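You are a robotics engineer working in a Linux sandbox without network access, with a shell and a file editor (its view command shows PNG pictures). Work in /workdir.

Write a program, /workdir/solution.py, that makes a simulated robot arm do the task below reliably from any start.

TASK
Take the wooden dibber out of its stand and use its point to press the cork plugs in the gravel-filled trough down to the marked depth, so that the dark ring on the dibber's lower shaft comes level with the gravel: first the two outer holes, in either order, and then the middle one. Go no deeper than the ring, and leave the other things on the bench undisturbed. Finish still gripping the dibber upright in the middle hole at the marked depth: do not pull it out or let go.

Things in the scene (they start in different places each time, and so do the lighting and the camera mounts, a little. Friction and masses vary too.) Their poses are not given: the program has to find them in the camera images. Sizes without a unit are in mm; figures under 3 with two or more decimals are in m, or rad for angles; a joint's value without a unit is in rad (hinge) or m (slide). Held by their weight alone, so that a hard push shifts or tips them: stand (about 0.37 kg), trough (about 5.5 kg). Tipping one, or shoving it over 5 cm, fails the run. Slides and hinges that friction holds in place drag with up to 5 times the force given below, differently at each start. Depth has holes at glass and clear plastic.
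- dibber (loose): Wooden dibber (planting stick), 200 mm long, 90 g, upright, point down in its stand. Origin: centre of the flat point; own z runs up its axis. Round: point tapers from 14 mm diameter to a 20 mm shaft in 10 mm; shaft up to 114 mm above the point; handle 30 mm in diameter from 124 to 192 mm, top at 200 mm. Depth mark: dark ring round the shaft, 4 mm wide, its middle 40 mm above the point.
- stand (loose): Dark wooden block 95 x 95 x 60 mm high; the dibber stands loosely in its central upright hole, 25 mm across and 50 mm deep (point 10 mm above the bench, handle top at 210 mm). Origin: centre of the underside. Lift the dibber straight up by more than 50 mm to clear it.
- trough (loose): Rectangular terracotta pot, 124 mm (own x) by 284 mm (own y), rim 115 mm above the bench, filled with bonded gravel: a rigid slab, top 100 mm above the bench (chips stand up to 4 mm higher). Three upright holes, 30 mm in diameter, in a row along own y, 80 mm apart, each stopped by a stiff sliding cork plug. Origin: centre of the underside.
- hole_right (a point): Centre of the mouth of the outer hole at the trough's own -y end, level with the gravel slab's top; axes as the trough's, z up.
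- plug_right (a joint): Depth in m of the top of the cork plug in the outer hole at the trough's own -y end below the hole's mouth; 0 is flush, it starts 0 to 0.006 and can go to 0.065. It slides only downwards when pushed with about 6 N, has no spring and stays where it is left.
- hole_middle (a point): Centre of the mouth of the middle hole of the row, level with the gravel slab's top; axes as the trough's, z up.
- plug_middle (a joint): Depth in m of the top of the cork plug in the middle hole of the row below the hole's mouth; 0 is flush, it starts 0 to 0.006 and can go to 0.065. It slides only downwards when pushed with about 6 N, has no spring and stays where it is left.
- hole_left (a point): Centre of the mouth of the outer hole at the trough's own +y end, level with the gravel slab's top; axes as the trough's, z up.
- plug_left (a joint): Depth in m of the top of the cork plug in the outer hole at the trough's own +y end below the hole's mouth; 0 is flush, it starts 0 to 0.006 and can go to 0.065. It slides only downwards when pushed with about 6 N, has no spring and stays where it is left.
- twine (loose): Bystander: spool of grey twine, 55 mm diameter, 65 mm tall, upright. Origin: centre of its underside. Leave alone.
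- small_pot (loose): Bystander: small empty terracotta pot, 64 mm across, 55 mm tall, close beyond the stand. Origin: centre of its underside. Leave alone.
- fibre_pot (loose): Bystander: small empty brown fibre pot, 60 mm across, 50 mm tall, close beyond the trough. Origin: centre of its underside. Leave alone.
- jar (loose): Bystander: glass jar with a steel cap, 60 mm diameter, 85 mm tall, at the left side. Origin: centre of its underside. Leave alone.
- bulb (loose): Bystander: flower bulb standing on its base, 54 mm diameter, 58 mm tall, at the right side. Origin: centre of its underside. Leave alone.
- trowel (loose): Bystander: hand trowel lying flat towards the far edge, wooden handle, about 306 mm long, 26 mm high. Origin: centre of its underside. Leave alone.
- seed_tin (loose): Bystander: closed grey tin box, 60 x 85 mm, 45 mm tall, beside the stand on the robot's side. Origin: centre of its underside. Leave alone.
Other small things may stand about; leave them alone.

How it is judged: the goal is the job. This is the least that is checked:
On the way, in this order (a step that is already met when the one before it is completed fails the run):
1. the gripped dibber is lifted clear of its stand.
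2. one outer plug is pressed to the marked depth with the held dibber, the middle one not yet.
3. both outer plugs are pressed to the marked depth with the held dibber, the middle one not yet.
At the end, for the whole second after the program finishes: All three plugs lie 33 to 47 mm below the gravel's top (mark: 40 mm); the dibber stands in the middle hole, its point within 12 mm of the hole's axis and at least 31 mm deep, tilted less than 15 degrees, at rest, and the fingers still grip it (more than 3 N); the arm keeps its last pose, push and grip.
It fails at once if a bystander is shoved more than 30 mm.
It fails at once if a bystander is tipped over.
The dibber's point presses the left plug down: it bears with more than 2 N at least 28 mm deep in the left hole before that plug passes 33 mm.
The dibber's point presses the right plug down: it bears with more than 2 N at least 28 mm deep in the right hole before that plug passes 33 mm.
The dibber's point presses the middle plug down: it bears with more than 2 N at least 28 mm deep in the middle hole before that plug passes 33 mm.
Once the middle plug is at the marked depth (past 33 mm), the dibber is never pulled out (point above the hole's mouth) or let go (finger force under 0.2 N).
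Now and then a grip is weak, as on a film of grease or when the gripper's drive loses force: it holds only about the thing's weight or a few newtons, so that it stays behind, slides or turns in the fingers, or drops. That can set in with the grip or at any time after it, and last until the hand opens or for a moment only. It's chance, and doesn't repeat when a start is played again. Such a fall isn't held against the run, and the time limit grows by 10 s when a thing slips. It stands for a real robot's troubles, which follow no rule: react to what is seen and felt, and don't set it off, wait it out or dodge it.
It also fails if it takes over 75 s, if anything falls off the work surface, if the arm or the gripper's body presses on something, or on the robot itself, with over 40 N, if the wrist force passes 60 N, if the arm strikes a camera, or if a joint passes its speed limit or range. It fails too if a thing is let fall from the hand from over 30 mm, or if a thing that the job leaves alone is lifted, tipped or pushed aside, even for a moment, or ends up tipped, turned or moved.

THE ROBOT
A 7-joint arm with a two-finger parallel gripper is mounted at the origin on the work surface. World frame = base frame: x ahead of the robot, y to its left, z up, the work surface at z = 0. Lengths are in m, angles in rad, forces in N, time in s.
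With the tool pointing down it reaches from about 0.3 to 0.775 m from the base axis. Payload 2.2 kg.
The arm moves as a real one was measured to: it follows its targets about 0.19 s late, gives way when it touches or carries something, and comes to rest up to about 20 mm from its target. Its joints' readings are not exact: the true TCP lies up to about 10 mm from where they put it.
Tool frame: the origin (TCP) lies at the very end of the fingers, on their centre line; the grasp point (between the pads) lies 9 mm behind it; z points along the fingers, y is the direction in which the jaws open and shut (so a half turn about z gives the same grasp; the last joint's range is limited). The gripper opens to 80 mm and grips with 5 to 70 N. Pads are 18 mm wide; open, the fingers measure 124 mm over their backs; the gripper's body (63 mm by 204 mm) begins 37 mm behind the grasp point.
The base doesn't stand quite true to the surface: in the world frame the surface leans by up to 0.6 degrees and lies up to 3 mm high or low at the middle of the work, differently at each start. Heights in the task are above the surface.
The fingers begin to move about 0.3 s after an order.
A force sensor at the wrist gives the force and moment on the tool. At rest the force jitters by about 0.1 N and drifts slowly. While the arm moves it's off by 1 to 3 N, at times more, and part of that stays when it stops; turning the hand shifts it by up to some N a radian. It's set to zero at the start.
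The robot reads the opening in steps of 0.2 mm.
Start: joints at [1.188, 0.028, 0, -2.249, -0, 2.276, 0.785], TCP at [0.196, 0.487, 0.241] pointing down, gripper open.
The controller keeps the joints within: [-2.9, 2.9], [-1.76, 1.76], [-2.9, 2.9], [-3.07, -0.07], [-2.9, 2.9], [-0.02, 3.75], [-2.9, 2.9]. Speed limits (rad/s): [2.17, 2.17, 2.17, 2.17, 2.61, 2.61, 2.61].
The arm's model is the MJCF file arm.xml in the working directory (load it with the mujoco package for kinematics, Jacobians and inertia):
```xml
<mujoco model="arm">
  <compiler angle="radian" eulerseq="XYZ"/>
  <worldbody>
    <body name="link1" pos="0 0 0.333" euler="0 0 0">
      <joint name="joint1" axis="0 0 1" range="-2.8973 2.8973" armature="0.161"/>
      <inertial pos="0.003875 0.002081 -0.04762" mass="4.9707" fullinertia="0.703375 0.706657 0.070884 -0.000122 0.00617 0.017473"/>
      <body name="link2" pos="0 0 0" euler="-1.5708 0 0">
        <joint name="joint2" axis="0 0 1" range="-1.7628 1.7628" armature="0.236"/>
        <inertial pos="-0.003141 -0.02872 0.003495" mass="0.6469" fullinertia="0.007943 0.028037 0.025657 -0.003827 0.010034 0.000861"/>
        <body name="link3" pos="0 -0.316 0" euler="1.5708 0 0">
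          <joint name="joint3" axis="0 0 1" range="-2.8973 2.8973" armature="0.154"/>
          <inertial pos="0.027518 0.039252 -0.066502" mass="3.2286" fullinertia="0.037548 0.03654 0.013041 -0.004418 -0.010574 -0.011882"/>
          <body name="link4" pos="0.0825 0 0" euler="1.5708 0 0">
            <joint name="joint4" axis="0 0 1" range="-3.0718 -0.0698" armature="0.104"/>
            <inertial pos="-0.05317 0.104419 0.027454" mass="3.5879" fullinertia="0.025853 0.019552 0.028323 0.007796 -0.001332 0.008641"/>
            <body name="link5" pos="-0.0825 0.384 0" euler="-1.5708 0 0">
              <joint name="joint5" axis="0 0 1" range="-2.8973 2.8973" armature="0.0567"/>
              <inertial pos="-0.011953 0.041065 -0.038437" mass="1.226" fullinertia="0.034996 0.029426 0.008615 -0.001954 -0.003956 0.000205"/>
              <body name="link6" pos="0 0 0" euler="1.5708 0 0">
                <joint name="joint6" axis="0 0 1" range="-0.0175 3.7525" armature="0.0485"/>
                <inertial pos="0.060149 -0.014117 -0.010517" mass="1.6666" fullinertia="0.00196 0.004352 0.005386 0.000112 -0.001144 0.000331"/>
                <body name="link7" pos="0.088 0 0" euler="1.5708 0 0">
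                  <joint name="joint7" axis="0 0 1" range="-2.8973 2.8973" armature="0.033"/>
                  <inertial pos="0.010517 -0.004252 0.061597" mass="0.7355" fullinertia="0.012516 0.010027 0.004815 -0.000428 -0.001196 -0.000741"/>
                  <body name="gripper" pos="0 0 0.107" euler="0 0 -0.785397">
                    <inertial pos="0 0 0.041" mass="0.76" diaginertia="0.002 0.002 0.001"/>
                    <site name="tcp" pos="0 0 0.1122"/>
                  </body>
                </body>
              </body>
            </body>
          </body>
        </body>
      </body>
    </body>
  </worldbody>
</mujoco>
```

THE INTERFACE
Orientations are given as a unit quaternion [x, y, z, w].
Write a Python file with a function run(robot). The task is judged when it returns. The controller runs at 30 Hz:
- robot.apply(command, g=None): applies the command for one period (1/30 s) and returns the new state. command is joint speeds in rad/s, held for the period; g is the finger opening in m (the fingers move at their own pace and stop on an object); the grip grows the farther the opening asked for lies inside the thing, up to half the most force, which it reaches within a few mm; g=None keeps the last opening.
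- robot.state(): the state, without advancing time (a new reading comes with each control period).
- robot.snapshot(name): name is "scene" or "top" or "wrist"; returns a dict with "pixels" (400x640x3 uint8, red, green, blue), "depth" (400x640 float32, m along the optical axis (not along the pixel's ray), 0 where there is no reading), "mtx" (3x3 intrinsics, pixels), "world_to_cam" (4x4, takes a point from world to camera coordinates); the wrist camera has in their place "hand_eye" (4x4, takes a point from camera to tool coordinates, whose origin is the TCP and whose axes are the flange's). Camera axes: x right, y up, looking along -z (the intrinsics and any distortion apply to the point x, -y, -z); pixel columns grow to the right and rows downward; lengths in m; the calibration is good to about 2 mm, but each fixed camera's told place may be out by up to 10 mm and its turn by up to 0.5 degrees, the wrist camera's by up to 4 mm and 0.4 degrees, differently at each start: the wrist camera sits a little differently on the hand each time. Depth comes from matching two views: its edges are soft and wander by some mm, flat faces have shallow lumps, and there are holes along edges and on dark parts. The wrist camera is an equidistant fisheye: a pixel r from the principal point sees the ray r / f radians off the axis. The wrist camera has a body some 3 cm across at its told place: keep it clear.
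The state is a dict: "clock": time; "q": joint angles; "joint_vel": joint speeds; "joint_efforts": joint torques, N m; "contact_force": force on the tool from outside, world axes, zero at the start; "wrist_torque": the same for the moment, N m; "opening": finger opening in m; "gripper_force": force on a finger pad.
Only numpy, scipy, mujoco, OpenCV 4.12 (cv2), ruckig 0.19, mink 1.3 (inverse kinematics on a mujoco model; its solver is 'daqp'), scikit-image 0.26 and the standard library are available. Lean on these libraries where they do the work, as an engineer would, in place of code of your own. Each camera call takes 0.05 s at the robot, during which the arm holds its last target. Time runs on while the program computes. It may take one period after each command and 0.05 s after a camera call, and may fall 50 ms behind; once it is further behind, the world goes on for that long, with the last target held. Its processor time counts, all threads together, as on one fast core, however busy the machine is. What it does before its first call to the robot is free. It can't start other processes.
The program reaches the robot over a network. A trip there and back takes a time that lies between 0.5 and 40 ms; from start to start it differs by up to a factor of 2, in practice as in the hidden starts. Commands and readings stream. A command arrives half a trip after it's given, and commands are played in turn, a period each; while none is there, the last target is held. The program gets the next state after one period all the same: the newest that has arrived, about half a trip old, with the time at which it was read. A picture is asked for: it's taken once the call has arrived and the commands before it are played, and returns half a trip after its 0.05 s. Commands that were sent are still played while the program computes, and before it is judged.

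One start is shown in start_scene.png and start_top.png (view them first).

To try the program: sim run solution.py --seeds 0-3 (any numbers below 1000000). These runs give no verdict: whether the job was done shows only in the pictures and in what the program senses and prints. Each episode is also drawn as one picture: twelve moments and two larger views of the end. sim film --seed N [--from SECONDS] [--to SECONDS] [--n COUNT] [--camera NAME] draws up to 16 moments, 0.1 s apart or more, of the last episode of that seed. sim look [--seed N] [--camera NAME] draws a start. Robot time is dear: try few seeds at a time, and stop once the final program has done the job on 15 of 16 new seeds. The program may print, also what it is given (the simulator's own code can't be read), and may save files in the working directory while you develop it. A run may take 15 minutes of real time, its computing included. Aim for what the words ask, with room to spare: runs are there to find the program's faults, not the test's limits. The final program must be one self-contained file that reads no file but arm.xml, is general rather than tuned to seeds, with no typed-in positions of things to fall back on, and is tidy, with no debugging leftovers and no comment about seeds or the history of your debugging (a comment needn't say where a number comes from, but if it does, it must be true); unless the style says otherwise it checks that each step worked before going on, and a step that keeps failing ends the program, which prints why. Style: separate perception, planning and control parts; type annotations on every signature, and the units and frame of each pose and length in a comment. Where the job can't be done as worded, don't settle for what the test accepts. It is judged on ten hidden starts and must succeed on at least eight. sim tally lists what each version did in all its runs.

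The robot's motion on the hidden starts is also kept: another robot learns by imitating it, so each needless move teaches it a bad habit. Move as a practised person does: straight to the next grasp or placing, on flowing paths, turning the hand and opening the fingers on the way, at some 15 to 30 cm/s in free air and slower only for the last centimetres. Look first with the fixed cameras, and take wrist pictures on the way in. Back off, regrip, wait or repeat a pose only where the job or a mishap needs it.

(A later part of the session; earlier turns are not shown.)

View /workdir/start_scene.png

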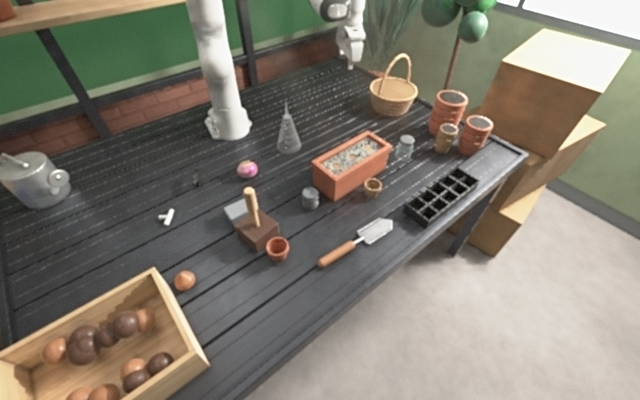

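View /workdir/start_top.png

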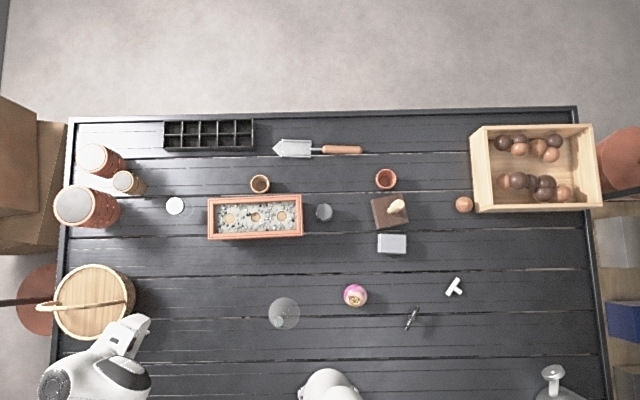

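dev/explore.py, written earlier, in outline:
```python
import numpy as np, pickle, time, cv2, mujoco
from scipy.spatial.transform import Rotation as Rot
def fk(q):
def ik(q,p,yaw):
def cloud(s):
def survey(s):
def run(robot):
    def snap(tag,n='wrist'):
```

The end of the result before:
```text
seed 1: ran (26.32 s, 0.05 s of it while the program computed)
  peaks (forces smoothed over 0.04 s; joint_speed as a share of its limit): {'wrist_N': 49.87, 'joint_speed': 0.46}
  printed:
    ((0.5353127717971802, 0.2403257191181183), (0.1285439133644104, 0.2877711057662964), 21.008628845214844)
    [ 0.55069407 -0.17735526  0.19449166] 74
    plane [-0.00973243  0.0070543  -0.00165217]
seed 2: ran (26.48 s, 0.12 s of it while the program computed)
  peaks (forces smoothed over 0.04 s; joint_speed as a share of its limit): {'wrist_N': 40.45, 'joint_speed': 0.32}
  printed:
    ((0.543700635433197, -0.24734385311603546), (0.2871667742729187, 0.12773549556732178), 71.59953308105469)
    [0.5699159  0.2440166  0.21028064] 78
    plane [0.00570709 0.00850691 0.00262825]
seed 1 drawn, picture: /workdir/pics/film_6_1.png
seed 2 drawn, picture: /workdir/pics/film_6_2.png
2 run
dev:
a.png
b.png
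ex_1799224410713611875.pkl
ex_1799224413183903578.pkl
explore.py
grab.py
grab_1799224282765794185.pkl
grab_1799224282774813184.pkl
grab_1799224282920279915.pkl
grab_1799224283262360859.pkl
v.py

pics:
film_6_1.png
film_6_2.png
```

```bash
cd /workdir; python -c "import matplotlib" ; cat > dev/v2.py <<'E'
import numpy as np,pickle,glob,cv2,sys
sys.path.insert(0,'dev')
from explore import fk,Rot
np.set_printoptions(precision=1,suppress=True,linewidth=200)
for j,f in enumerate(sorted(glob.glob('dev/ex_*.pkl'))):
    D=pickle.load(open(f,'rb'));ims=[]
    for p in D['pics']:
        if 'hand_eye' not in p['img']:continue
        im=p['img']['pixels'][:,160:480,::-1].copy();cv2.putText(im,p['tag'],(5,20),0,.6,(0,255,0),2);ims.append(im)
    while len(ims)%6:ims.append(im*0)
    cv2.imwrite(f'dev/m{j}.png',np.vstack([np.hstack(ims[i:i+6]) for i in range(0,len(ims),6)]))
    print([(p['tag'],round(p['a']['clock'],3),round(p['b']['clock']-p['a']['clock'],3)) for p in D['pics']])
    for l in D['log'][::8]:
        p,R,_=fk(l['q']);pc,Rc,_=fk(l['qc'])
        print('%.2f'%l['clock'],l['tag'],p*1e3,(l['x'][:3]-p)*1e3,(pc-p)*1e3,Rot.from_matrix(Rc@R.T).as_rotvec()*1e3,l['contact_force'],'%.1f %.1f'%(l['opening']*1e3,l['gripper_force']))
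E
python dev/v2.py
```

View /workdir/dev/m0.png

View /workdir/pics/film_6_1.png

```text
[('app70', 2.392, 0.058), ('app80', 2.783, 0.067), ('app90', 3.183, 0.058), ('app100', 3.575, 0.067), ('above', 4.808, 0.058), ('above2', 6.367, 0.067), ('low', 7.833, 0.058), ('open', 9.892, 0.058), ('closed', 11.45, 0.058), ('sc', 11.508, 0.058), ('lift15', 12.067, 0.058), ('lift25', 12.458, 0.058), ('lifted', 13.683, 0.058), ('carry30', 14.742, 0.058), ('carry40', 15.133, 0.067), ('carry50', 15.533, 0.058), ('over', 16.925, 0.067), ('sc', 16.992, 0.05), ('near', 19.042, 0.067), ('press', 19.908, 0.058), ('press', 20.767, 0.067), ('press', 21.633, 0.058), ('end', 22.792, 0.058), ('sc', 22.85, 0.05), ('out', 25.0, 0.058)]
0.09 app [196.1 487.  239.8] [ 0. -0. -0.] [ 0. -0. -0.] [ 2.3 -0.9 -0. ] [ 0.   0.2 -0. ] 80.6 0.0
0.36 app [196.1 487.  239.8] [ 2.1 -1.4  0.3] [ 2.1 -1.4  0.3] [ 2.3 -0.9 -8.3] [ 0.  -0.   0.1] 80.6 0.0
0.62 app [197.7 486.4 239.8] [10.7 -7.3  1.6] [10.7 -7.3  1.6] [  2.3  -1.  -46.3] [-0.4  0.5  0.2] 80.6 0.0
0.89 app [212.4 480.1 239.8] [ 17.9 -15.3   4.6] [ 17.9 -15.3   4.6] [  2.2  -1.1 -88.5] [ 0.4 -0.7  0.7] 80.6 0.0
1.16 app [240.5 466.7 240.3] [ 23.8 -24.1   8.7] [ 23.8 -24.1   8.7] [   1.5   -0.9 -125.1] [-1.  -0.4  0.4] 80.6 0.0
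1.43 app [280.3 444.  244.4] [ 28.3 -30.2  10.5] [ 28.3 -30.2  10.5] [  -4.7    3.6 -155.4] [-0.1 -1.1 -1.8] 80.6 0.0
1.69 app [326.9 410.5 249.7] [ 32.9 -29.9  12.1] [ 32.9 -29.9  12.1] [  -8.     7.7 -174.7] [ 0.2 -0.6 -0.9] 80.6 0.0
1.96 app [375.4 371.2 256.9] [ 37.5 -25.2  12. ] [ 37.5 -25.2  12. ] [  -9.    11.  -180.2] [-1.3 -0.3  0.2] 80.6 0.0
2.23 app [424.1 333.1 270.1] [ 39.3 -19.8   5.6] [ 39.3 -19.8   5.6] [ -11.5   17.7 -171.2] [-0.4  1.  -0.7] 80.6 0.0
2.55 app [479.7 295.4 277.5] [ 26.9 -10.2   4. ] [ 26.9 -10.2   4. ] [  -9.6   18.7 -119. ] [-0.5 -1.2  0.8] 80.6 0.0
2.88 app [519.3 271.1 281.9] [19.9 -7.1  4. ] [19.9 -7.1  4. ] [ -7.4  17.4 -82.3] [-1.2  0.3 -0.2] 80.6 0.0
3.15 app [541.8 257.2 284.2] [17.8 -6.4  4.4] [17.8 -6.4  4.4] [ -6.1  16.4 -76.8] [ 0.2 -0.5  0.5] 80.6 0.0
3.48 app [559.9 246.6 286.1] [ 8.6 -1.6  3.7] [ 8.6 -1.6  3.7] [ -5.3  15.6 -42.9] [-0.8 -0.3 -0. ] 80.6 0.0
3.81 app [566.6 243.7 286.7] [3.3 0.3 3.3] [3.3 0.3 3.3] [ -5.  15. -23.] [-0.5  0.1  0.3] 80.6 0.0
4.08 w [567.2 243.9 286.8] [2.7 0.2 3.2] [2.7 0.2 3.2] [ -5.   14.9 -20.4] [-0.3 -0.3  0.2] 80.6 0.0
4.34 w [567.2 243.9 286.9] [2.7 0.1 3.1] [2.7 0.1 3.1] [ -5.   14.9 -20.2] [-0.3 -0.2  0.3] 80.6 0.0
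4.61 w [567.2 243.9 286.9] [2.7 0.1 3.1] [2.7 0.1 3.1] [ -5.   14.9 -20.2] [-0.4 -0.3  0.4] 80.6 0.0
4.93 w [567.2 243.9 286.9] [2.7 0.1 3.1] [3.1 0.2 3.6] [ -5.6  16.9 -22.9] [-0.3 -0.3  0.4] 80.6 0.0
5.20 w [567.3 243.7 287.8] [2.6 0.3 2.2] [4.4 0.3 4.2] [ -6.1  19.5 -27.1] [-0.3 -0.2 -0.3] 80.6 0.0
5.47 w [568.8 243.4 289.5] [1.1 0.6 0.5] [3.9 0.8 3.2] [ -4.8  18.  -24. ] [-0.6 -0.2  0.2] 80.6 0.0
5.73 w [570.2 243.4 289.7] [-0.2  0.6  0.3] [2.8 1.2 3.2] [ -3.5  16.7 -21. ] [-0.4 -0.4  0.2] 80.6 0.0
6.00 w [570.6 243.5 289.7] [-0.7  0.5  0.3] [2.1 1.4 3.3] [ -2.4  16.1 -19.6] [-0.5 -0.2  0.2] 80.6 0.0
6.27 w [570.6 243.5 289.8] [-0.7  0.5  0.2] [1.7 1.6 3.4] [ -1.7  16.  -19. ] [-0.4 -0.4  0.3] 80.6 0.0
6.60 d [570.4 243.9 289.8] [-0.5  0.1 -3.4] [ 1.6  1.5 -0.1] [ -1.8  15.9 -19.1] [-0.7 -0.5  0.1] 80.6 0.0
6.87 d [570.  243.9 284.2] [ -0.1   0.2 -26. ] [  2.1   1.8 -23.7] [  2.5   6.7 -19. ] [ 0.  -0.1  1.4] 80.6 0.0
7.13 d [571.1 244.2 254.3] [ -1.2  -0.2 -18.4] [  0.8   1.5 -20.7] [ 12.9 -16.6 -18.7] [ 1.1 -0.1  0.4] 80.6 0.0
7.40  [572.  244.7 229.1] [-2.1 -0.7  5.9] [-1.2  0.7  3. ] [ 16.3 -24.4 -18.4] [-0.4 -0.  -0.8] 80.6 0.0
7.67  [573.6 245.6 228.7] [-3.7 -1.6  6.3] [-4.2 -0.8  6.8] [ 15.3 -22.7 -18.5] [-0.3 -0.2 -0. ] 80.6 0.0
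7.99 d [573.5 245.6 231.7] [-3.6 -1.6  2.8] [-6.3 -1.7  6.1] [ 14.1 -20.1 -18.3] [-0.7 -0.1  0.2] 80.6 0.0
8.26 d [571.7 244.8 231.8] [ -1.8  -0.8 -12.5] [-6.  -1.5 -8. ] [ 13.3 -17.6 -18.2] [-0.4 -0.1  0.3] 80.6 0.0
8.53 d [566.9 242.8 217.1] [  3.    1.2 -26.4] [ -1.4   0.6 -23.4] [ 11.5 -11.5 -18.3] [ 0.2 -0.8  0.5] 80.6 0.0
8.79 d [564.6 241.9 188.5] [  5.3   2.2 -13. ] [  3.2   2.5 -14.6] [ 11.6 -10.5 -18.6] [-0.2 -0.7  0.6] 80.6 0.0
9.06  [565.3 242.2 170.5] [4.6 1.9 4.5] [5.  3.2 2.3] [ 13.8 -15.5 -18.6] [-2.  -1.2  7.2] 80.6 0.0
9.32  [566.1 242.5 171. ] [3.8 1.5 4. ] [6.4 3.8 4.1] [ 12.8 -13.2 -18.5] [-0.3 -0.3 -0.1] 80.6 0.0
9.59  [568.3 243.4 173.4] [1.6 0.6 1.6] [5.8 3.4 3.4] [ 10.   -6.6 -18.4] [-0.7 -0.7 -0.1] 80.6 0.0
9.86  [569.9 244.1 175.1] [ 0.  -0.1 -0.1] [4.6 2.8 2. ] [  6.7   1.1 -18.3] [-0.4 -0.2 -0.1] 80.6 0.0
10.18 close [570.4 244.3 175.6] [-0.5 -0.3 -0.6] [4.1 2.6 1.5] [  6.    2.8 -18.3] [-0.6 -0.5 -0.1] 80.6 0.0
10.45 close [570.4 244.3 175.6] [-0.4 -0.3 -0.6] [4.1 2.6 1.5] [  6.    2.8 -18.3] [-0.5 -0.3 -0.2] 65.6 0.0
10.72 close [570.4 244.3 175.6] [-0.5 -0.3 -0.6] [4.1 2.7 1.5] [  6.    2.8 -18.3] [-0.4 -0.2 -0.2] 39.0 0.0
10.98 close [570.4 244.3 175.6] [-0.5 -0.3 -0.6] [4.1 2.6 1.5] [  5.9   2.8 -18.3] [-0.5 -0.3 -0.2] 29.2 35.0
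11.25 close [570.4 244.3 175.6] [-0.5 -0.3 -0.6] [4.1 2.6 1.5] [  5.9   2.8 -18.3] [-0.6 -0.3 -0.4] 29.2 35.0
11.63 lift [570.4 244.3 175.6] [-0.5 -0.3 -0.5] [4.  2.6 1.6] [  5.3   4.2 -18.2] [-0.6 -0.4 -0.2] 29.2 35.0
11.90 lift [570.5 244.4 175.7] [-0.6 -0.3  9.6] [ 3.6  2.3 11.5] [  2.5   9.9 -18. ] [-0.7 -0.5 -1.1] 29.2 35.0
12.22 lift [574.3 245.9 187.8] [-4.4 -1.9 30.1] [-1.5  0.  34.4] [  1.7   9.1 -17.5] [ 0.4 -1.5 -1.4] 29.2 35.0
12.55 lift [574.9 245.9 232. ] [-5.  -1.9 29.9] [-5.7 -1.6 40.5] [  2.8   3.3 -16.6] [ 0.2 -1.3 -1.8] 29.2 35.0
12.82 lift [571.4 244.5 275.7] [-1.5 -0.5 21.1] [-5.  -1.3 32.1] [ -0.6   9.4 -16.3] [-0.3  0.7 -0.4] 29.2 35.0
13.08 lift [568.6 243.4 305.2] [1.3 0.6 4.4] [-2.4 -0.3 15.9] [ -1.4  10.5 -16.2] [-0.3 -0.1 -0.7] 29.2 35.0
13.35  [568.4 243.3 313.2] [ 1.5  0.7 -3.2] [-1.4  0.1  7.1] [ -2.1  12.2 -16. ] [-0.5 -0.3 -1.5] 29.2 35.0
13.62  [568.1 243.2 313.1] [ 1.8  0.8 -3.1] [-0.2  0.7  5.5] [ -2.   12.1 -15.8] [-0.5 -0.3 -0.9] 29.2 35.0
13.94 carry [568.1 243.2 313.1] [ 1.8 -2.7 -3.1] [ 0.8 -2.4  3.9] [ -2.4  12.9 -15.7] [-0.4 -0.3 -1.2] 29.2 35.0
14.21 carry [570.3 237.3 312.9] [ -0.5 -29.3  -2.9] [ -0.6 -29.3   2.4] [-2.3 12.7 -4.1] [-1.2  0.5 -0.9] 29.2 35.0
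14.47 carry [578.4 196.1 307.2] [ -8.8 -60.8   2.8] [-11.7 -64.5   7.4] [ 3.5 -3.2 20.1] [-0.7  0.6 -0.9] 29.2 35.0
14.74 carry [577.5 104.8 306.8] [ -8.  -68.5   3.2] [-17.9 -75.    8.9] [  6.3 -33.9  22.9] [-0.2  0.1  0.2] 29.2 35.0
15.07 carry [565.5  -4.2 312.2] [  3.7 -58.6  -2.2] [ -6.9 -56.5   3.5] [ -1.8 -34.3  23. ] [-1.3 -0.6  0. ] 29.2 35.0
15.40 carry [558.5 -93.8 312.8] [ 10.6 -41.6  -2.8] [  4.5 -36.    2. ] [ -4.6 -22.6  19.9] [-0.5 -0.8 -0.4] 29.2 35.0
15.72 carry [ 555.  -148.6  312.2] [ 13.9 -19.2  -2.2] [ 15.  -16.1   1.3] [ -2.7 -12.7  18.2] [-0.  -0.6 -0.6] 29.2 35.0
15.99  [ 563.1 -165.8  309.8] [ 5.9 -5.6  0.2] [12.6 -5.4  2.8] [ 0.  -4.7 17.4] [-0.6 -1.1 -0.8] 29.2 35.0
16.26  [ 571.  -169.2  308. ] [-2.  -2.2  2. ] [ 5.7 -4.   5.3] [ 2.7  4.  16. ] [-0.2 -0.3 -1.4] 29.2 35.0
16.52  [ 573.6 -171.   308.3] [-4.6 -0.4  1.7] [ 1.2 -2.9  6. ] [ 5.7 14.1 15.4] [-0.1 -0.5 -1.1] 29.2 35.0
16.79  [ 572.7 -172.1  308.8] [-3.8  0.6  1.2] [-0.3 -1.8  6.3] [ 7.2 18.9 15.6] [-0.5 -0.5 -1.2] 29.2 35.0
17.18  [ 571.1 -171.9  309. ] [-2.1  0.5  0.4] [-0.3 -1.6  6.1] [ 6.  14.9 15.8] [-0.5 -0.5 -1.2] 29.2 35.0
17.44  [ 570.8 -171.8  308.8] [-1.8  0.4 -8.3] [-0.8 -1.5 -2.3] [ 6.1 14.9 15.8] [-0.5 -0.3 -1.4] 29.2 35.0
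17.71  [ 570.3 -171.8  301.6] [ -1.4   0.3 -15.3] [ -1.1  -1.4 -11.6] [ 2.6  2.7 15.9] [-0.2 -1.1 -1.1] 29.2 35.0
17.98  [ 568.7 -171.5  285.9] [ 0.2  0.  -5.8] [ 0.3 -1.6 -5.2] [ -5.4 -24.   16.3] [-1.  -0.3 -0.8] 29.2 35.0
18.24  [ 569.4 -171.7  278.2] [-0.5  0.3  1.8] [-0.4 -1.3  2.2] [ -6.8 -27.3  16.5] [ 0.1  0.1 -0.8] 29.2 35.0
18.51  [ 570.9 -172.1  277.3] [-1.9  0.7  2.7] [-2.5 -0.6  4.2] [ -6.4 -25.   16.5] [-0.3  0.2 -1.2] 29.2 35.0
18.77  [ 571.6 -172.3  277.1] [-2.6  0.9  2.9] [-4.5  0.   5.9] [ -6.3 -24.1  16.5] [-0.4  0.2 -1. ] 29.2 35.0
19.04  [ 571.5 -172.3  277.3] [-2.6  0.9  2.7] [-5.9  0.5  7.2] [ -6.6 -24.3  16.5] [-0.5 -0.1 -1.1] 29.2 35.0
19.38 press [ 570.1 -171.9  277.9] [-1.2  0.5 -3.5] [-5.5  0.5  1.9] [ -6.2 -22.8  16.5] [-0.3  0.1 -1.2] 29.2 35.0
19.64 press [ 568.7 -171.5  273.5] [ 0.3  0.  -3.9] [-4.3  0.2  1.3] [ -5.9 -21.9  16.5] [-0.3 -0.5 -1.2] 29.2 35.0
19.91 press [ 567.2 -171.   269. ] [ 1.8 -0.4 -5. ] [-2.3 -0.4 -0.3] [ -5.5 -20.7  16.5] [-0.7 -0.2 -1.4] 29.2 35.0
20.23 press [ 565.9 -170.6  265. ] [ 3.1 -0.8 -6.6] [ 0.4 -1.1 -2.8] [ -4.8 -18.7  16.5] [-0.1  0.2 -1.3] 29.2 35.0
20.50 press [ 565.9 -170.6  262.5] [ 3.  -0.8 -8.9] [ 2.1 -1.5 -7.1] [ -3.3 -13.8  16.5] [-0.7 -0.1  1.5] 29.2 35.0
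20.77 press [ 567.2 -171.   262.2] [  1.8  -0.4 -14.2] [  2.1  -1.5 -16.7] [-0.6 -5.2 16.5] [-1.  -0.4  6.4] 29.2 35.0
21.10 press [ 568.6 -171.5  261.9] [  0.4   0.1 -19.5] [  1.   -1.  -28.9] [ 3.4  7.4 16.7] [-1.6 -0.2 12.3] 29.2 35.0
21.37 press [ 570.2 -172.2  261.5] [ -1.3   0.8 -23.9] [ -1.4   0.1 -42.9] [ 8.5 23.8 17.2] [-2.3 -0.5 19.3] 29.2 35.0
21.63 press [ 573.  -173.3  260.8] [ -4.    1.9 -28.8] [ -6.5   2.3 -59.9] [16.2 48.8 17.9] [-1.7 -1.1 27.3] 29.2 35.0
21.96  [ 576.  -174.6  260. ] [ -7.    3.1 -30. ] [-11.    4.1 -66.2] [22.  67.8 18.5] [-0.5 -2.4 33.9] 29.2 35.0
22.23  [ 576.4 -174.8  260. ] [ -7.4   3.4 -30. ] [-11.5   4.4 -66.2] [22.5 69.6 18.5] [-0.2 -1.7 33.4] 29.2 35.0
22.49  [ 576.4 -174.8  260. ] [ -7.4   3.4 -30. ] [-11.5   4.4 -66.1] [22.5 69.6 18.5] [-0.3 -1.8 33.5] 29.2 35.0
22.76  [ 576.4 -174.8  259.9] [ -7.4   3.4 -29.9] [-11.5   4.4 -66.1] [22.5 69.6 18.6] [-0.3 -1.8 33.5] 29.2 35.0
23.13 out [ 576.4 -174.9  259.7] [ -7.4   3.5 -27.4] [-16.    6.4 -77.1] [29.2 91.  19.3] [-0.2 -2.4 37.5] 29.2 35.0
23.40 out [ 576.4 -175.   259.5] [ -7.4   3.5 -12.7] [-20.    8.3 -77. ] [ 36.6 115.3  20. ] [ 0.1 -2.3 40.6] 29.2 35.0
23.67 out [ 575.1 -174.6  259.8] [-6.2  3.1 11.9] [-20.6   9.1 -60.9] [ 41.5 131.8  20.3] [ 0.6 -2.1 35.6] 29.2 35.0
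23.93 out [ 569.2 -172.7  260.5] [-0.3  1.3 35.2] [-13.3   7.4 -34.2] [ 33.5 105.4  20.7] [ 1.2 -2.1 21.8] 29.2 35.0
24.20 out [ 564.1 -170.4  261.1] [ 4.8 -1.1 47.3] [-5.   4.5 -6. ] [18.4 57.  19.7] [ 1.5 -1.6  8.5] 29.2 35.0
24.47  [ 560.4 -168.3  262. ] [ 8.6 -3.2 48. ] [ 2.9  1.1 18.5] [ 1.9  4.5 17.5] [-0.5 -0.5 -1.1] 29.2 35.0
24.73  [ 567.  -170.   275.5] [ 2.  -1.5 34.5] [-0.5  1.4 28.3] [ -4.1 -12.7  15.8] [-0.  -1.  -2.5] 29.2 35.0
25.00  [ 570.9 -171.1  298. ] [-1.9 -0.3 12. ] [-4.8  2.3 18.7] [-1.6 -2.2 14.5] [-0.  1. -1.] 29.2 35.0
[('app70', 2.392, 0.058), ('app80', 2.783, 0.067), ('app90', 3.183, 0.058), ('app100', 3.575, 0.058), ('above', 4.8, 0.067), ('above2', 6.367, 0.058), ('low', 7.825, 0.067), ('open', 9.892, 0.058), ('closed', 11.45, 0.058), ('sc', 11.508, 0.058), ('lift15', 12.067, 0.058), ('lift25', 12.458, 0.067), ('lifted', 13.692, 0.058), ('carry30', 14.75, 0.058), ('carry40', 15.142, 0.067), ('carry50', 15.542, 0.058), ('over', 16.933, 0.067), ('sc', 17.0, 0.05), ('near', 19.05, 0.058), ('press', 19.908, 0.067), ('press', 20.775, 0.058), ('press', 21.633, 0.067), ('end', 22.7, 0.058), ('sc', 22.758, 0.058), ('out', 24.917, 0.058)]
0.09 app [196.1 487.  239.8] [0. 0. 0.] [0. 0. 0.] [ 2.3 -0.9  0. ] [ 0.  -0.1 -0. ] 80.6 0.0
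0.36 app [196.1 487.  239.8] [ 2.  -3.7  0.3] [ 2.  -3.7  0.3] [ 2.3 -0.9 -4.5] [0.1 0.  0. ] 80.6 0.0
0.62 app [198.  485.  238.6] [  9.7 -19.8   2.9] [  9.7 -19.8   2.9] [  4.9  -2.  -22.1] [-0.4  0.9 -0. ] 80.6 0.0
0.89 app [212.7 466.3 235.4] [ 15.8 -40.    9. ] [ 15.8 -40.    9. ] [ 15.4  -7.3 -30.1] [-0.4  0.5 -0.1] 80.6 0.0
1.16 app [239.9 423.  239.2] [ 20.9 -57.2   9.8] [ 20.9 -57.2   9.8] [ 18.4 -11.  -44.1] [-1.6 -0.1 -1.6] 80.6 0.0
1.43 app [279.  356.2 245.4] [ 23.9 -69.3   9.5] [ 23.9 -69.3   9.5] [ 13.4 -12.  -60.2] [ 2.2  1.6 -1. ] 80.6 0.0
1.69 app [326.1 271.  252.4] [ 25.2 -74.8   9.4] [ 25.2 -74.8   9.4] [  0.9  -4.2 -71.2] [-0.9 -0.1 -0.4] 80.6 0.0
1.96 app [374.3 174.2 260.7] [ 27.4 -72.5   8.2] [ 27.4 -72.5   8.2] [ -5.8   6.8 -74.7] [0.2 0.6 0.1] 80.6 0.0
2.23 app [413.7  75.7 268.4] [ 35.9 -63.7   7.3] [ 35.9 -63.7   7.3] [ -6.2  23.4 -69.2] [ 2.2  1.  -0.8] 80.6 0.0
2.55 app [461.  -25.1 280.9] [ 29.6 -39.7   0.6] [ 29.6 -39.7   0.6] [  0.7  34.8 -38.8] [-0.1 -0.9 -0.5] 80.6 0.0
2.88 app [500.1 -93.8 284.1] [ 21.4 -28.9   1.8] [ 21.4 -28.9   1.8] [  5.   29.1 -19.6] [-0.9  0.2  0.6] 80.6 0.0
3.15 app [ 522.3 -133.1  284.9] [ 18.5 -25.8   3.7] [ 18.5 -25.8   3.7] [  6.2  23.5 -15.5] [-0.2  0.2  0.5] 80.6 0.0
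3.48 app [ 540.5 -164.2  286.5] [  8.8 -10.6   3.3] [  8.8 -10.6   3.3] [ 6.8 20.4  3.4] [-0.2 -0.   0. ] 80.6 0.0
3.80 app [ 548.3 -174.6  286.8] [ 2.4 -2.7  3.2] [ 2.4 -2.7  3.2] [ 6.7 18.6 13.7] [-0.3  0.1 -0.2] 80.6 0.0
4.07 w [ 549.4 -175.2  287. ] [ 1.3 -2.1  3. ] [ 1.3 -2.1  3. ] [ 6.6 18.2 14.1] [-0.6  0.4 -0. ] 80.6 0.0
4.33 w [ 549.4 -175.2  287.1] [ 1.3 -2.1  2.9] [ 1.3 -2.1  2.9] [ 6.6 18.2 14.1] [-0.7  0.4 -0.2] 80.6 0.0
4.60 w [ 549.4 -175.2  287.1] [ 1.3 -2.1  2.9] [ 1.3 -2.1  2.9] [ 6.6 18.2 14.1] [-0.7  0.3 -0.3] 80.6 0.0
4.93 w [ 549.4 -175.2  287.1] [ 1.3 -2.1  2.9] [ 1.4 -2.4  3.3] [ 7.5 20.6 15.9] [-0.8  0.3 -0.2] 80.6 0.0
5.20 w [ 549.1 -175.4  288.1] [ 1.6 -2.   1.9] [ 2.5 -3.4  3.8] [ 9.3 23.6 20.3] [-0.8  0.4  0.1] 80.6 0.0
5.47 w [ 549.6 -177.2  289.7] [ 1.1 -0.2  0.3] [ 2.7 -2.3  2.8] [ 9.4 21.3 19.3] [-0.8  0.1  0.2] 80.6 0.0
5.73 w [ 550.5 -177.9  289.8] [0.2 0.5 0.2] [ 2.1 -1.4  2.8] [ 8.9 19.2 17.6] [-0.9  0.2  0.1] 80.6 0.0
6.00 w [ 551.1 -177.6  289.7] [-0.4  0.2  0.3] [ 1.5 -1.5  3. ] [ 8.4 18.  16.4] [-1.2 -0.2  0.2] 80.6 0.0
6.27 w [ 551.1 -177.5  289.8] [-0.4  0.1  0.2] [ 1.2 -1.5  3. ] [ 8.2 17.7 16. ] [-1.   0.1  0.1] 80.6 0.0
6.59 d [ 551.1 -177.5  289.8] [-0.4  0.2 -3.4] [ 1.1 -1.4 -0.5] [ 8.1 17.5 16. ] [-0.9  0.   0. ] 80.6 0.0
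6.86 d [ 550.7 -177.4  284.4] [  0.    0.  -26.1] [  1.6  -1.5 -24.2] [ 5.4  7.3 15.8] [-0.5  0.9  0.4] 80.6 0.0
7.12 d [ 551.7 -177.9  254.7] [ -1.    0.5 -18.8] [  0.4  -0.8 -21.6] [ -1.9 -16.9  15.9] [-1.2  1.2  0.9] 80.6 0.0
7.39  [ 552.5 -178.2  229.2] [-1.8  0.8  5.8] [-1.3 -0.1  2. ] [ -5.2 -26.1  16.1] [-0.8 -0.6 -0.7] 80.6 0.0
7.66  [ 554.2 -178.6  228.8] [-3.5  1.2  6.2] [-4.3  0.8  6. ] [ -5.2 -24.8  15.9] [-1.  -0.3  0.3] 80.6 0.0
7.99 d [ 554.4 -178.6  231.5] [-3.7  1.2  2.9] [-6.6  1.5  5.5] [ -4.7 -22.3  15.9] [-0.4 -0.1  0.6] 80.6 0.0
8.26 d [ 552.6 -178.   231.6] [ -1.9   0.7 -12.3] [-6.4  1.5 -8.5] [ -3.8 -19.7  15.8] [-0.8 -0.1  0.5] 80.6 0.0
8.53 d [ 547.6 -176.4  217.4] [  3.1  -1.  -26.7] [ -1.4   0.  -24.4] [ -0.6 -12.1  15.5] [-1.1  0.1  0.2] 80.6 0.0
8.79 d [ 545.3 -175.6  188.7] [  5.4  -1.8 -13.2] [  3.1  -1.4 -15.7] [  0.5 -10.5  15.2] [-0.2 -0.  -0.5] 80.6 0.0
9.06  [ 546.1 -175.8  170.3] [ 4.6 -1.5  4.7] [ 5.  -2.   1.6] [ -1.3 -16.5  15.1] [-1.1  0.   2.8] 80.6 0.0
9.32  [ 547.  -176.2  170.7] [ 3.7 -1.2  4.3] [ 6.2 -2.4  3.6] [ -0.5 -13.5  15. ] [-0.8 -0.   0.1] 80.6 0.0
9.59  [ 549.4 -176.9  173. ] [ 1.3 -0.4  2. ] [ 5.2 -2.1  3. ] [ 1.7 -6.5 14.9] [-0.7  0.2  0.3] 80.6 0.0
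9.86  [ 551.1 -177.5  174.7] [-0.4  0.1  0.3] [ 3.8 -1.6  2. ] [ 4.3  1.7 14.8] [-0.7 -0.   0.2] 80.6 0.0
10.18 close [ 551.5 -177.6  175.1] [-0.8  0.3 -0.1] [ 3.3 -1.5  1.6] [ 4.8  3.4 14.8] [-0.8  0.   0. ] 80.6 0.0
10.45 close [ 551.6 -177.6  175.2] [-0.9  0.3 -0.2] [ 3.3 -1.5  1.5] [ 4.9  3.5 14.8] [-0.7  0.   0.1] 65.6 0.0
10.72 close [ 551.7 -177.7  175.3] [-1.   0.3 -0.3] [ 3.2 -1.4  1.4] [ 5.   3.8 14.9] [-0.4 -1.3  0. ] 39.0 0.7
10.98 close [ 552.  -177.8  175.5] [-1.3  0.4 -0.5] [ 2.9 -1.3  1.2] [ 4.9  4.5 14.8] [-0.6 -0.1 -0.3] 31.1 32.0
11.25 close [ 552.  -177.8  175.5] [-1.3  0.4 -0.5] [ 2.9 -1.3  1.2] [ 4.9  4.5 14.9] [-0.6 -0.1 -0.2] 31.1 32.0
11.63 lift [ 552.  -177.8  175.5] [-1.3  0.4 -0.4] [ 2.7 -1.3  1.2] [ 5.4  6.1 14.8] [-0.6 -0.1 -0.2] 31.1 32.0
11.90 lift [ 552.1 -177.8  175.6] [-1.4  0.4  9.7] [ 1.9 -1.  11.2] [ 7.2 12.8 14.8] [-0.7  0.1 -0.9] 31.1 31.9
12.22 lift [ 554.7 -178.5  186.9] [-4.   1.2 31. ] [-2.3  0.1 35.3] [ 4.4  7.1 14.7] [-1.   1.1 -0.5] 31.1 31.6
12.56 lift [ 555.3 -178.5  234.1] [-4.6  1.2 27.7] [-6.6  1.  38.4] [ 1.9  2.7 14.2] [ 0.1 -0.1 -0.4] 31.1 32.1
12.82 lift [ 551.4 -177.5  275.7] [-0.7  0.1 21.2] [-5.2  0.6 31.5] [ 4.1  9.5 13.7] [-0.8 -0.2 -0.7] 29.8 33.7
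13.09 lift [ 549.  -176.7  304.5] [ 1.7 -0.6  5.2] [-2.8 -0.2 16.4] [ 4.8 11.3 13.3] [-0.7  1.1 -0.8] 29.8 33.7
13.36  [ 549.  -176.7  313.2] [ 1.7 -0.6 -3.2] [-1.9 -0.5  7. ] [ 5.8 13.8 12.9] [-0.3  0.1 -0.9] 29.8 33.7
13.62  [ 548.7 -176.6  313. ] [ 2.  -0.7 -3. ] [-0.6 -1.   5.5] [ 6.1 13.9 12.5] [-0.3  0.2 -1. ] 29.8 33.7
13.95 carry [ 548.7 -176.6  313. ] [ 2.1  2.2 -3. ] [0.6 1.5 3.9] [ 6.6 15.1 12.1] [-0.5  0.1 -1.1] 29.8 33.7
14.22 carry [ 549.4 -173.6  312.7] [ 2.4 26.  -2.7] [ 2.1 25.9  2.6] [ 5.8 15.2  5.9] [-0.8 -1.1 -0.9] 29.8 33.7
14.48 carry [ 557.5 -139.4  310.9] [-3.4 51.7 -0.9] [-4.6 56.   3.1] [  2.5  10.7 -19.5] [-1.4 -0.1 -1.9] 29.8 33.7
14.75 carry [563.8 -62.6 305.8] [-6.4 56.8  4.2] [-13.1  64.4   8.9] [ -0.8  -7.7 -24. ] [ 0.5 -0.6 -2.3] 29.8 33.7
15.07 carry [558.2  28.8 309.5] [ 2.3 47.1  0.5] [-6.8 47.4  6.7] [  2.2 -15.4 -24.7] [-0.2 -0.8 -0.3] 29.8 33.7
15.41 carry [549.5 102.2 310.7] [13.3 33.7 -0.7] [ 7.5 30.5  5.8] [  5.6 -20.4 -22.7] [ 0.   0.1 -0.7] 29.8 33.7
15.73 carry [550.2 147.5 314.4] [13.7 15.2 -4.4] [15.3 13.8  0.8] [  4.4 -12.3 -21.5] [-0.9  1.4 -1.8] 29.8 33.7
16.00  [558.  161.4 311.4] [ 6.   4.2 -1.4] [13.1  4.9  1.9] [  3.6 -10.6 -21.1] [-0.4 -0.5 -0.9] 29.8 33.7
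16.27  [564.7 163.4 308.7] [-0.7  2.2  1.3] [7.7 4.5 4.6] [  3.9 -10.1 -19.6] [-0.6  0.4 -1.3] 29.8 33.7
16.53  [566.5 164.9 309. ] [-2.5  0.7  1. ] [5.  3.8 5. ] [  3.5  -7.2 -19.2] [-0.9  0.1 -1.2] 29.8 33.7
16.80  [566.4 166.1 309.3] [-2.4 -0.4  0.7] [3.8 2.8 5.1] [  3.1  -4.8 -19.5] [-0.8 -0.1 -1. ] 29.8 33.7
17.18  [566.3 166.2 309.3] [-2.3 -0.5  0.1] [2.6 2.4 4.8] [  2.8  -2.9 -19.7] [-0.9 -0.  -1. ] 29.8 33.7
17.45  [566.3 166.2 309.2] [-2.3 -0.5 -8.7] [ 1.4  2.1 -3.9] [  2.5  -1.4 -19.7] [-0.9  0.1 -0.6] 29.8 33.7
17.72  [565.8 166.  301.6] [ -1.8  -0.4 -15.3] [  0.9   1.9 -12.8] [  5.7 -12.5 -19.7] [-0.1  0.8 -1. ] 29.8 33.7
17.98  [565.9 166.1 284.3] [-1.9 -0.4 -4.2] [-0.3  1.6 -4.5] [  8.1 -20.2 -19.7] [-0.7  0.  -1.6] 29.8 33.7
18.25  [565.4 165.9 277.2] [-1.4 -0.3  2.8] [-0.7  1.5  3. ] [  9.3 -22.5 -19.7] [-0.4 -0.3 -0.8] 29.8 33.7
18.52  [566.2 166.1 277.3] [-2.2 -0.5  2.7] [-2.4  1.1  4.4] [  9.5 -21.9 -19.7] [-0.7 -0.2 -0.8] 29.8 33.7
18.78  [566.5 166.2 277.4] [-2.5 -0.6  2.6] [-4.   0.7  5.7] [ 10.  -22.1 -19.6] [-0.8 -0.2 -1. ] 29.8 33.7
19.05  [566.5 166.3 277.5] [-2.5 -0.6  2.5] [-5.4  0.3  6.9] [ 10.6 -22.9 -19.6] [-0.5 -0.1 -1.1] 29.8 33.7
19.38 press [565.6 166.  277.6] [-1.6 -0.3 -3.2] [-5.6  0.3  2.2] [ 10.5 -22.  -19.6] [-0.4 -0.4 -0.9] 29.8 33.7
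19.64 press [564.1 165.6 273.2] [-0.2  0.1 -3.6] [-4.7  0.6  1.7] [ 10.5 -21.1 -19.6] [-1.1 -0.5 -0.8] 29.8 33.7
19.91 press [563.1 165.3 269.3] [ 0.9  0.4 -5.3] [-3.4  1.1 -0.3] [  9.8 -18.5 -19.6] [-0.5 -0.3  0.8] 29.8 33.7
20.24 press [564.1 165.6 269.1] [ -0.1   0.1 -10.7] [-4.1  0.8 -7.9] [  7.4  -9.8 -19.6] [-0.8 -0.1  3.7] 29.8 33.8
20.51 press [565.1 165.9 268.9] [ -1.1  -0.2 -15.3] [ -5.5   0.5 -17.3] [  3.9   2.1 -19.6] [-0.4 -0.1  7.8] 29.8 34.0
20.77 press [566.1 166.5 268.5] [ -2.1  -0.9 -20.5] [ -7.6  -0.6 -30.1] [ -0.9  18.2 -20.4] [-0.8 -0.  13.7] 29.8 34.3
21.10 press [567.2 166.9 268.1] [ -3.2  -1.2 -25.7] [-10.9  -1.8 -45.4] [ -7.   38.5 -20.8] [-0.5 -0.2 20.4] 29.8 34.5
21.37 press [568.2 167.3 267.7] [ -4.2  -1.6 -30.1] [-15.   -3.3 -62.3] [-14.6  62.  -20.7] [-0.2  0.3 28.1] 29.8 34.9
21.63 press [569.7 167.9 267.1] [ -5.8  -2.3 -35.1] [-21.   -5.6 -82.2] [-24.7  90.5 -19.8] [ 0.6  0.1 37.4] 29.8 35.2
21.97  [571.8 168.8 266.7] [ -7.8  -3.1 -34.7] [-23.1  -6.4 -81.8] [-28.4  98.6 -18.6] [ 0.9  0.8 40.7] 29.8 35.3
22.23  [571.9 168.8 266.7] [ -7.9  -3.1 -34.7] [-23.1  -6.4 -81.8] [-28.5  98.7 -18.5] [ 1.   0.7 40.7] 29.8 35.3
22.50  [571.9 168.8 266.7] [ -7.9  -3.1 -34.7] [-23.1  -6.4 -81.8] [-28.5  98.7 -18.5] [ 0.8  0.8 40.8] 29.8 35.3
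22.88 out [571.9 168.8 266.7] [ -7.9  -3.1 -34.6] [-24.6  -7.  -86.2] [-31.  105.5 -18.2] [ 0.9  0.8 40.8] 29.8 35.3
23.15 out [571.9 168.7 266.2] [ -7.9  -3.1 -28.2] [-30.5  -9.1 -97.4] [-40.4 132.3 -16.8] [ 1.6  0.5 47.8] 29.8 35.3
23.42 out [571.9 168.6 266.1] [-8.  -3.  -9.3] [-34.3 -10.4 -93.9] [-49.6 159.3 -15.2] [ 2.   0.5 50. ] 29.8 35.4
23.68 out [569.1 167.7 266.5] [-5.1 -2.  15.7] [-32.3  -9.9 -76.1] [-53.2 167.4 -13.5] [ 1.9  0.4 44.8] 29.8 35.1
23.95 out [560.2 164.7 267.3] [ 3.8  1.  35. ] [-20.3  -6.1 -51.8] [-41.3 122.4 -11.2] [ 1.   0.8 32.3] 29.6 34.7
24.22 out [553.9 163.1 267.8] [10.1  2.6 42. ] [ -7.7  -2.7 -28.9] [-27.2  70.2 -10.1] [-0.2  1.7 19.5] 29.6 34.9
24.48  [553.6 163.4 268.3] [10.4  2.2 41.7] [-0.3 -1.3 -7.9] [-17.9  35.2  -9.7] [0.2 1.6 8.4] 29.6 34.7
24.75  [555.3 164.  269. ] [ 8.7  1.6 41. ] [ 3.7 -0.7 13.2] [-10.5   6.5  -9. ] [-0.2  0.3 -1.6] 29.4 34.2
Traceback (most recent call last):
  File "<string>", line 1, in <module>
    import matplotlib
ModuleNotFoundError: No module named 'matplotlib'
```

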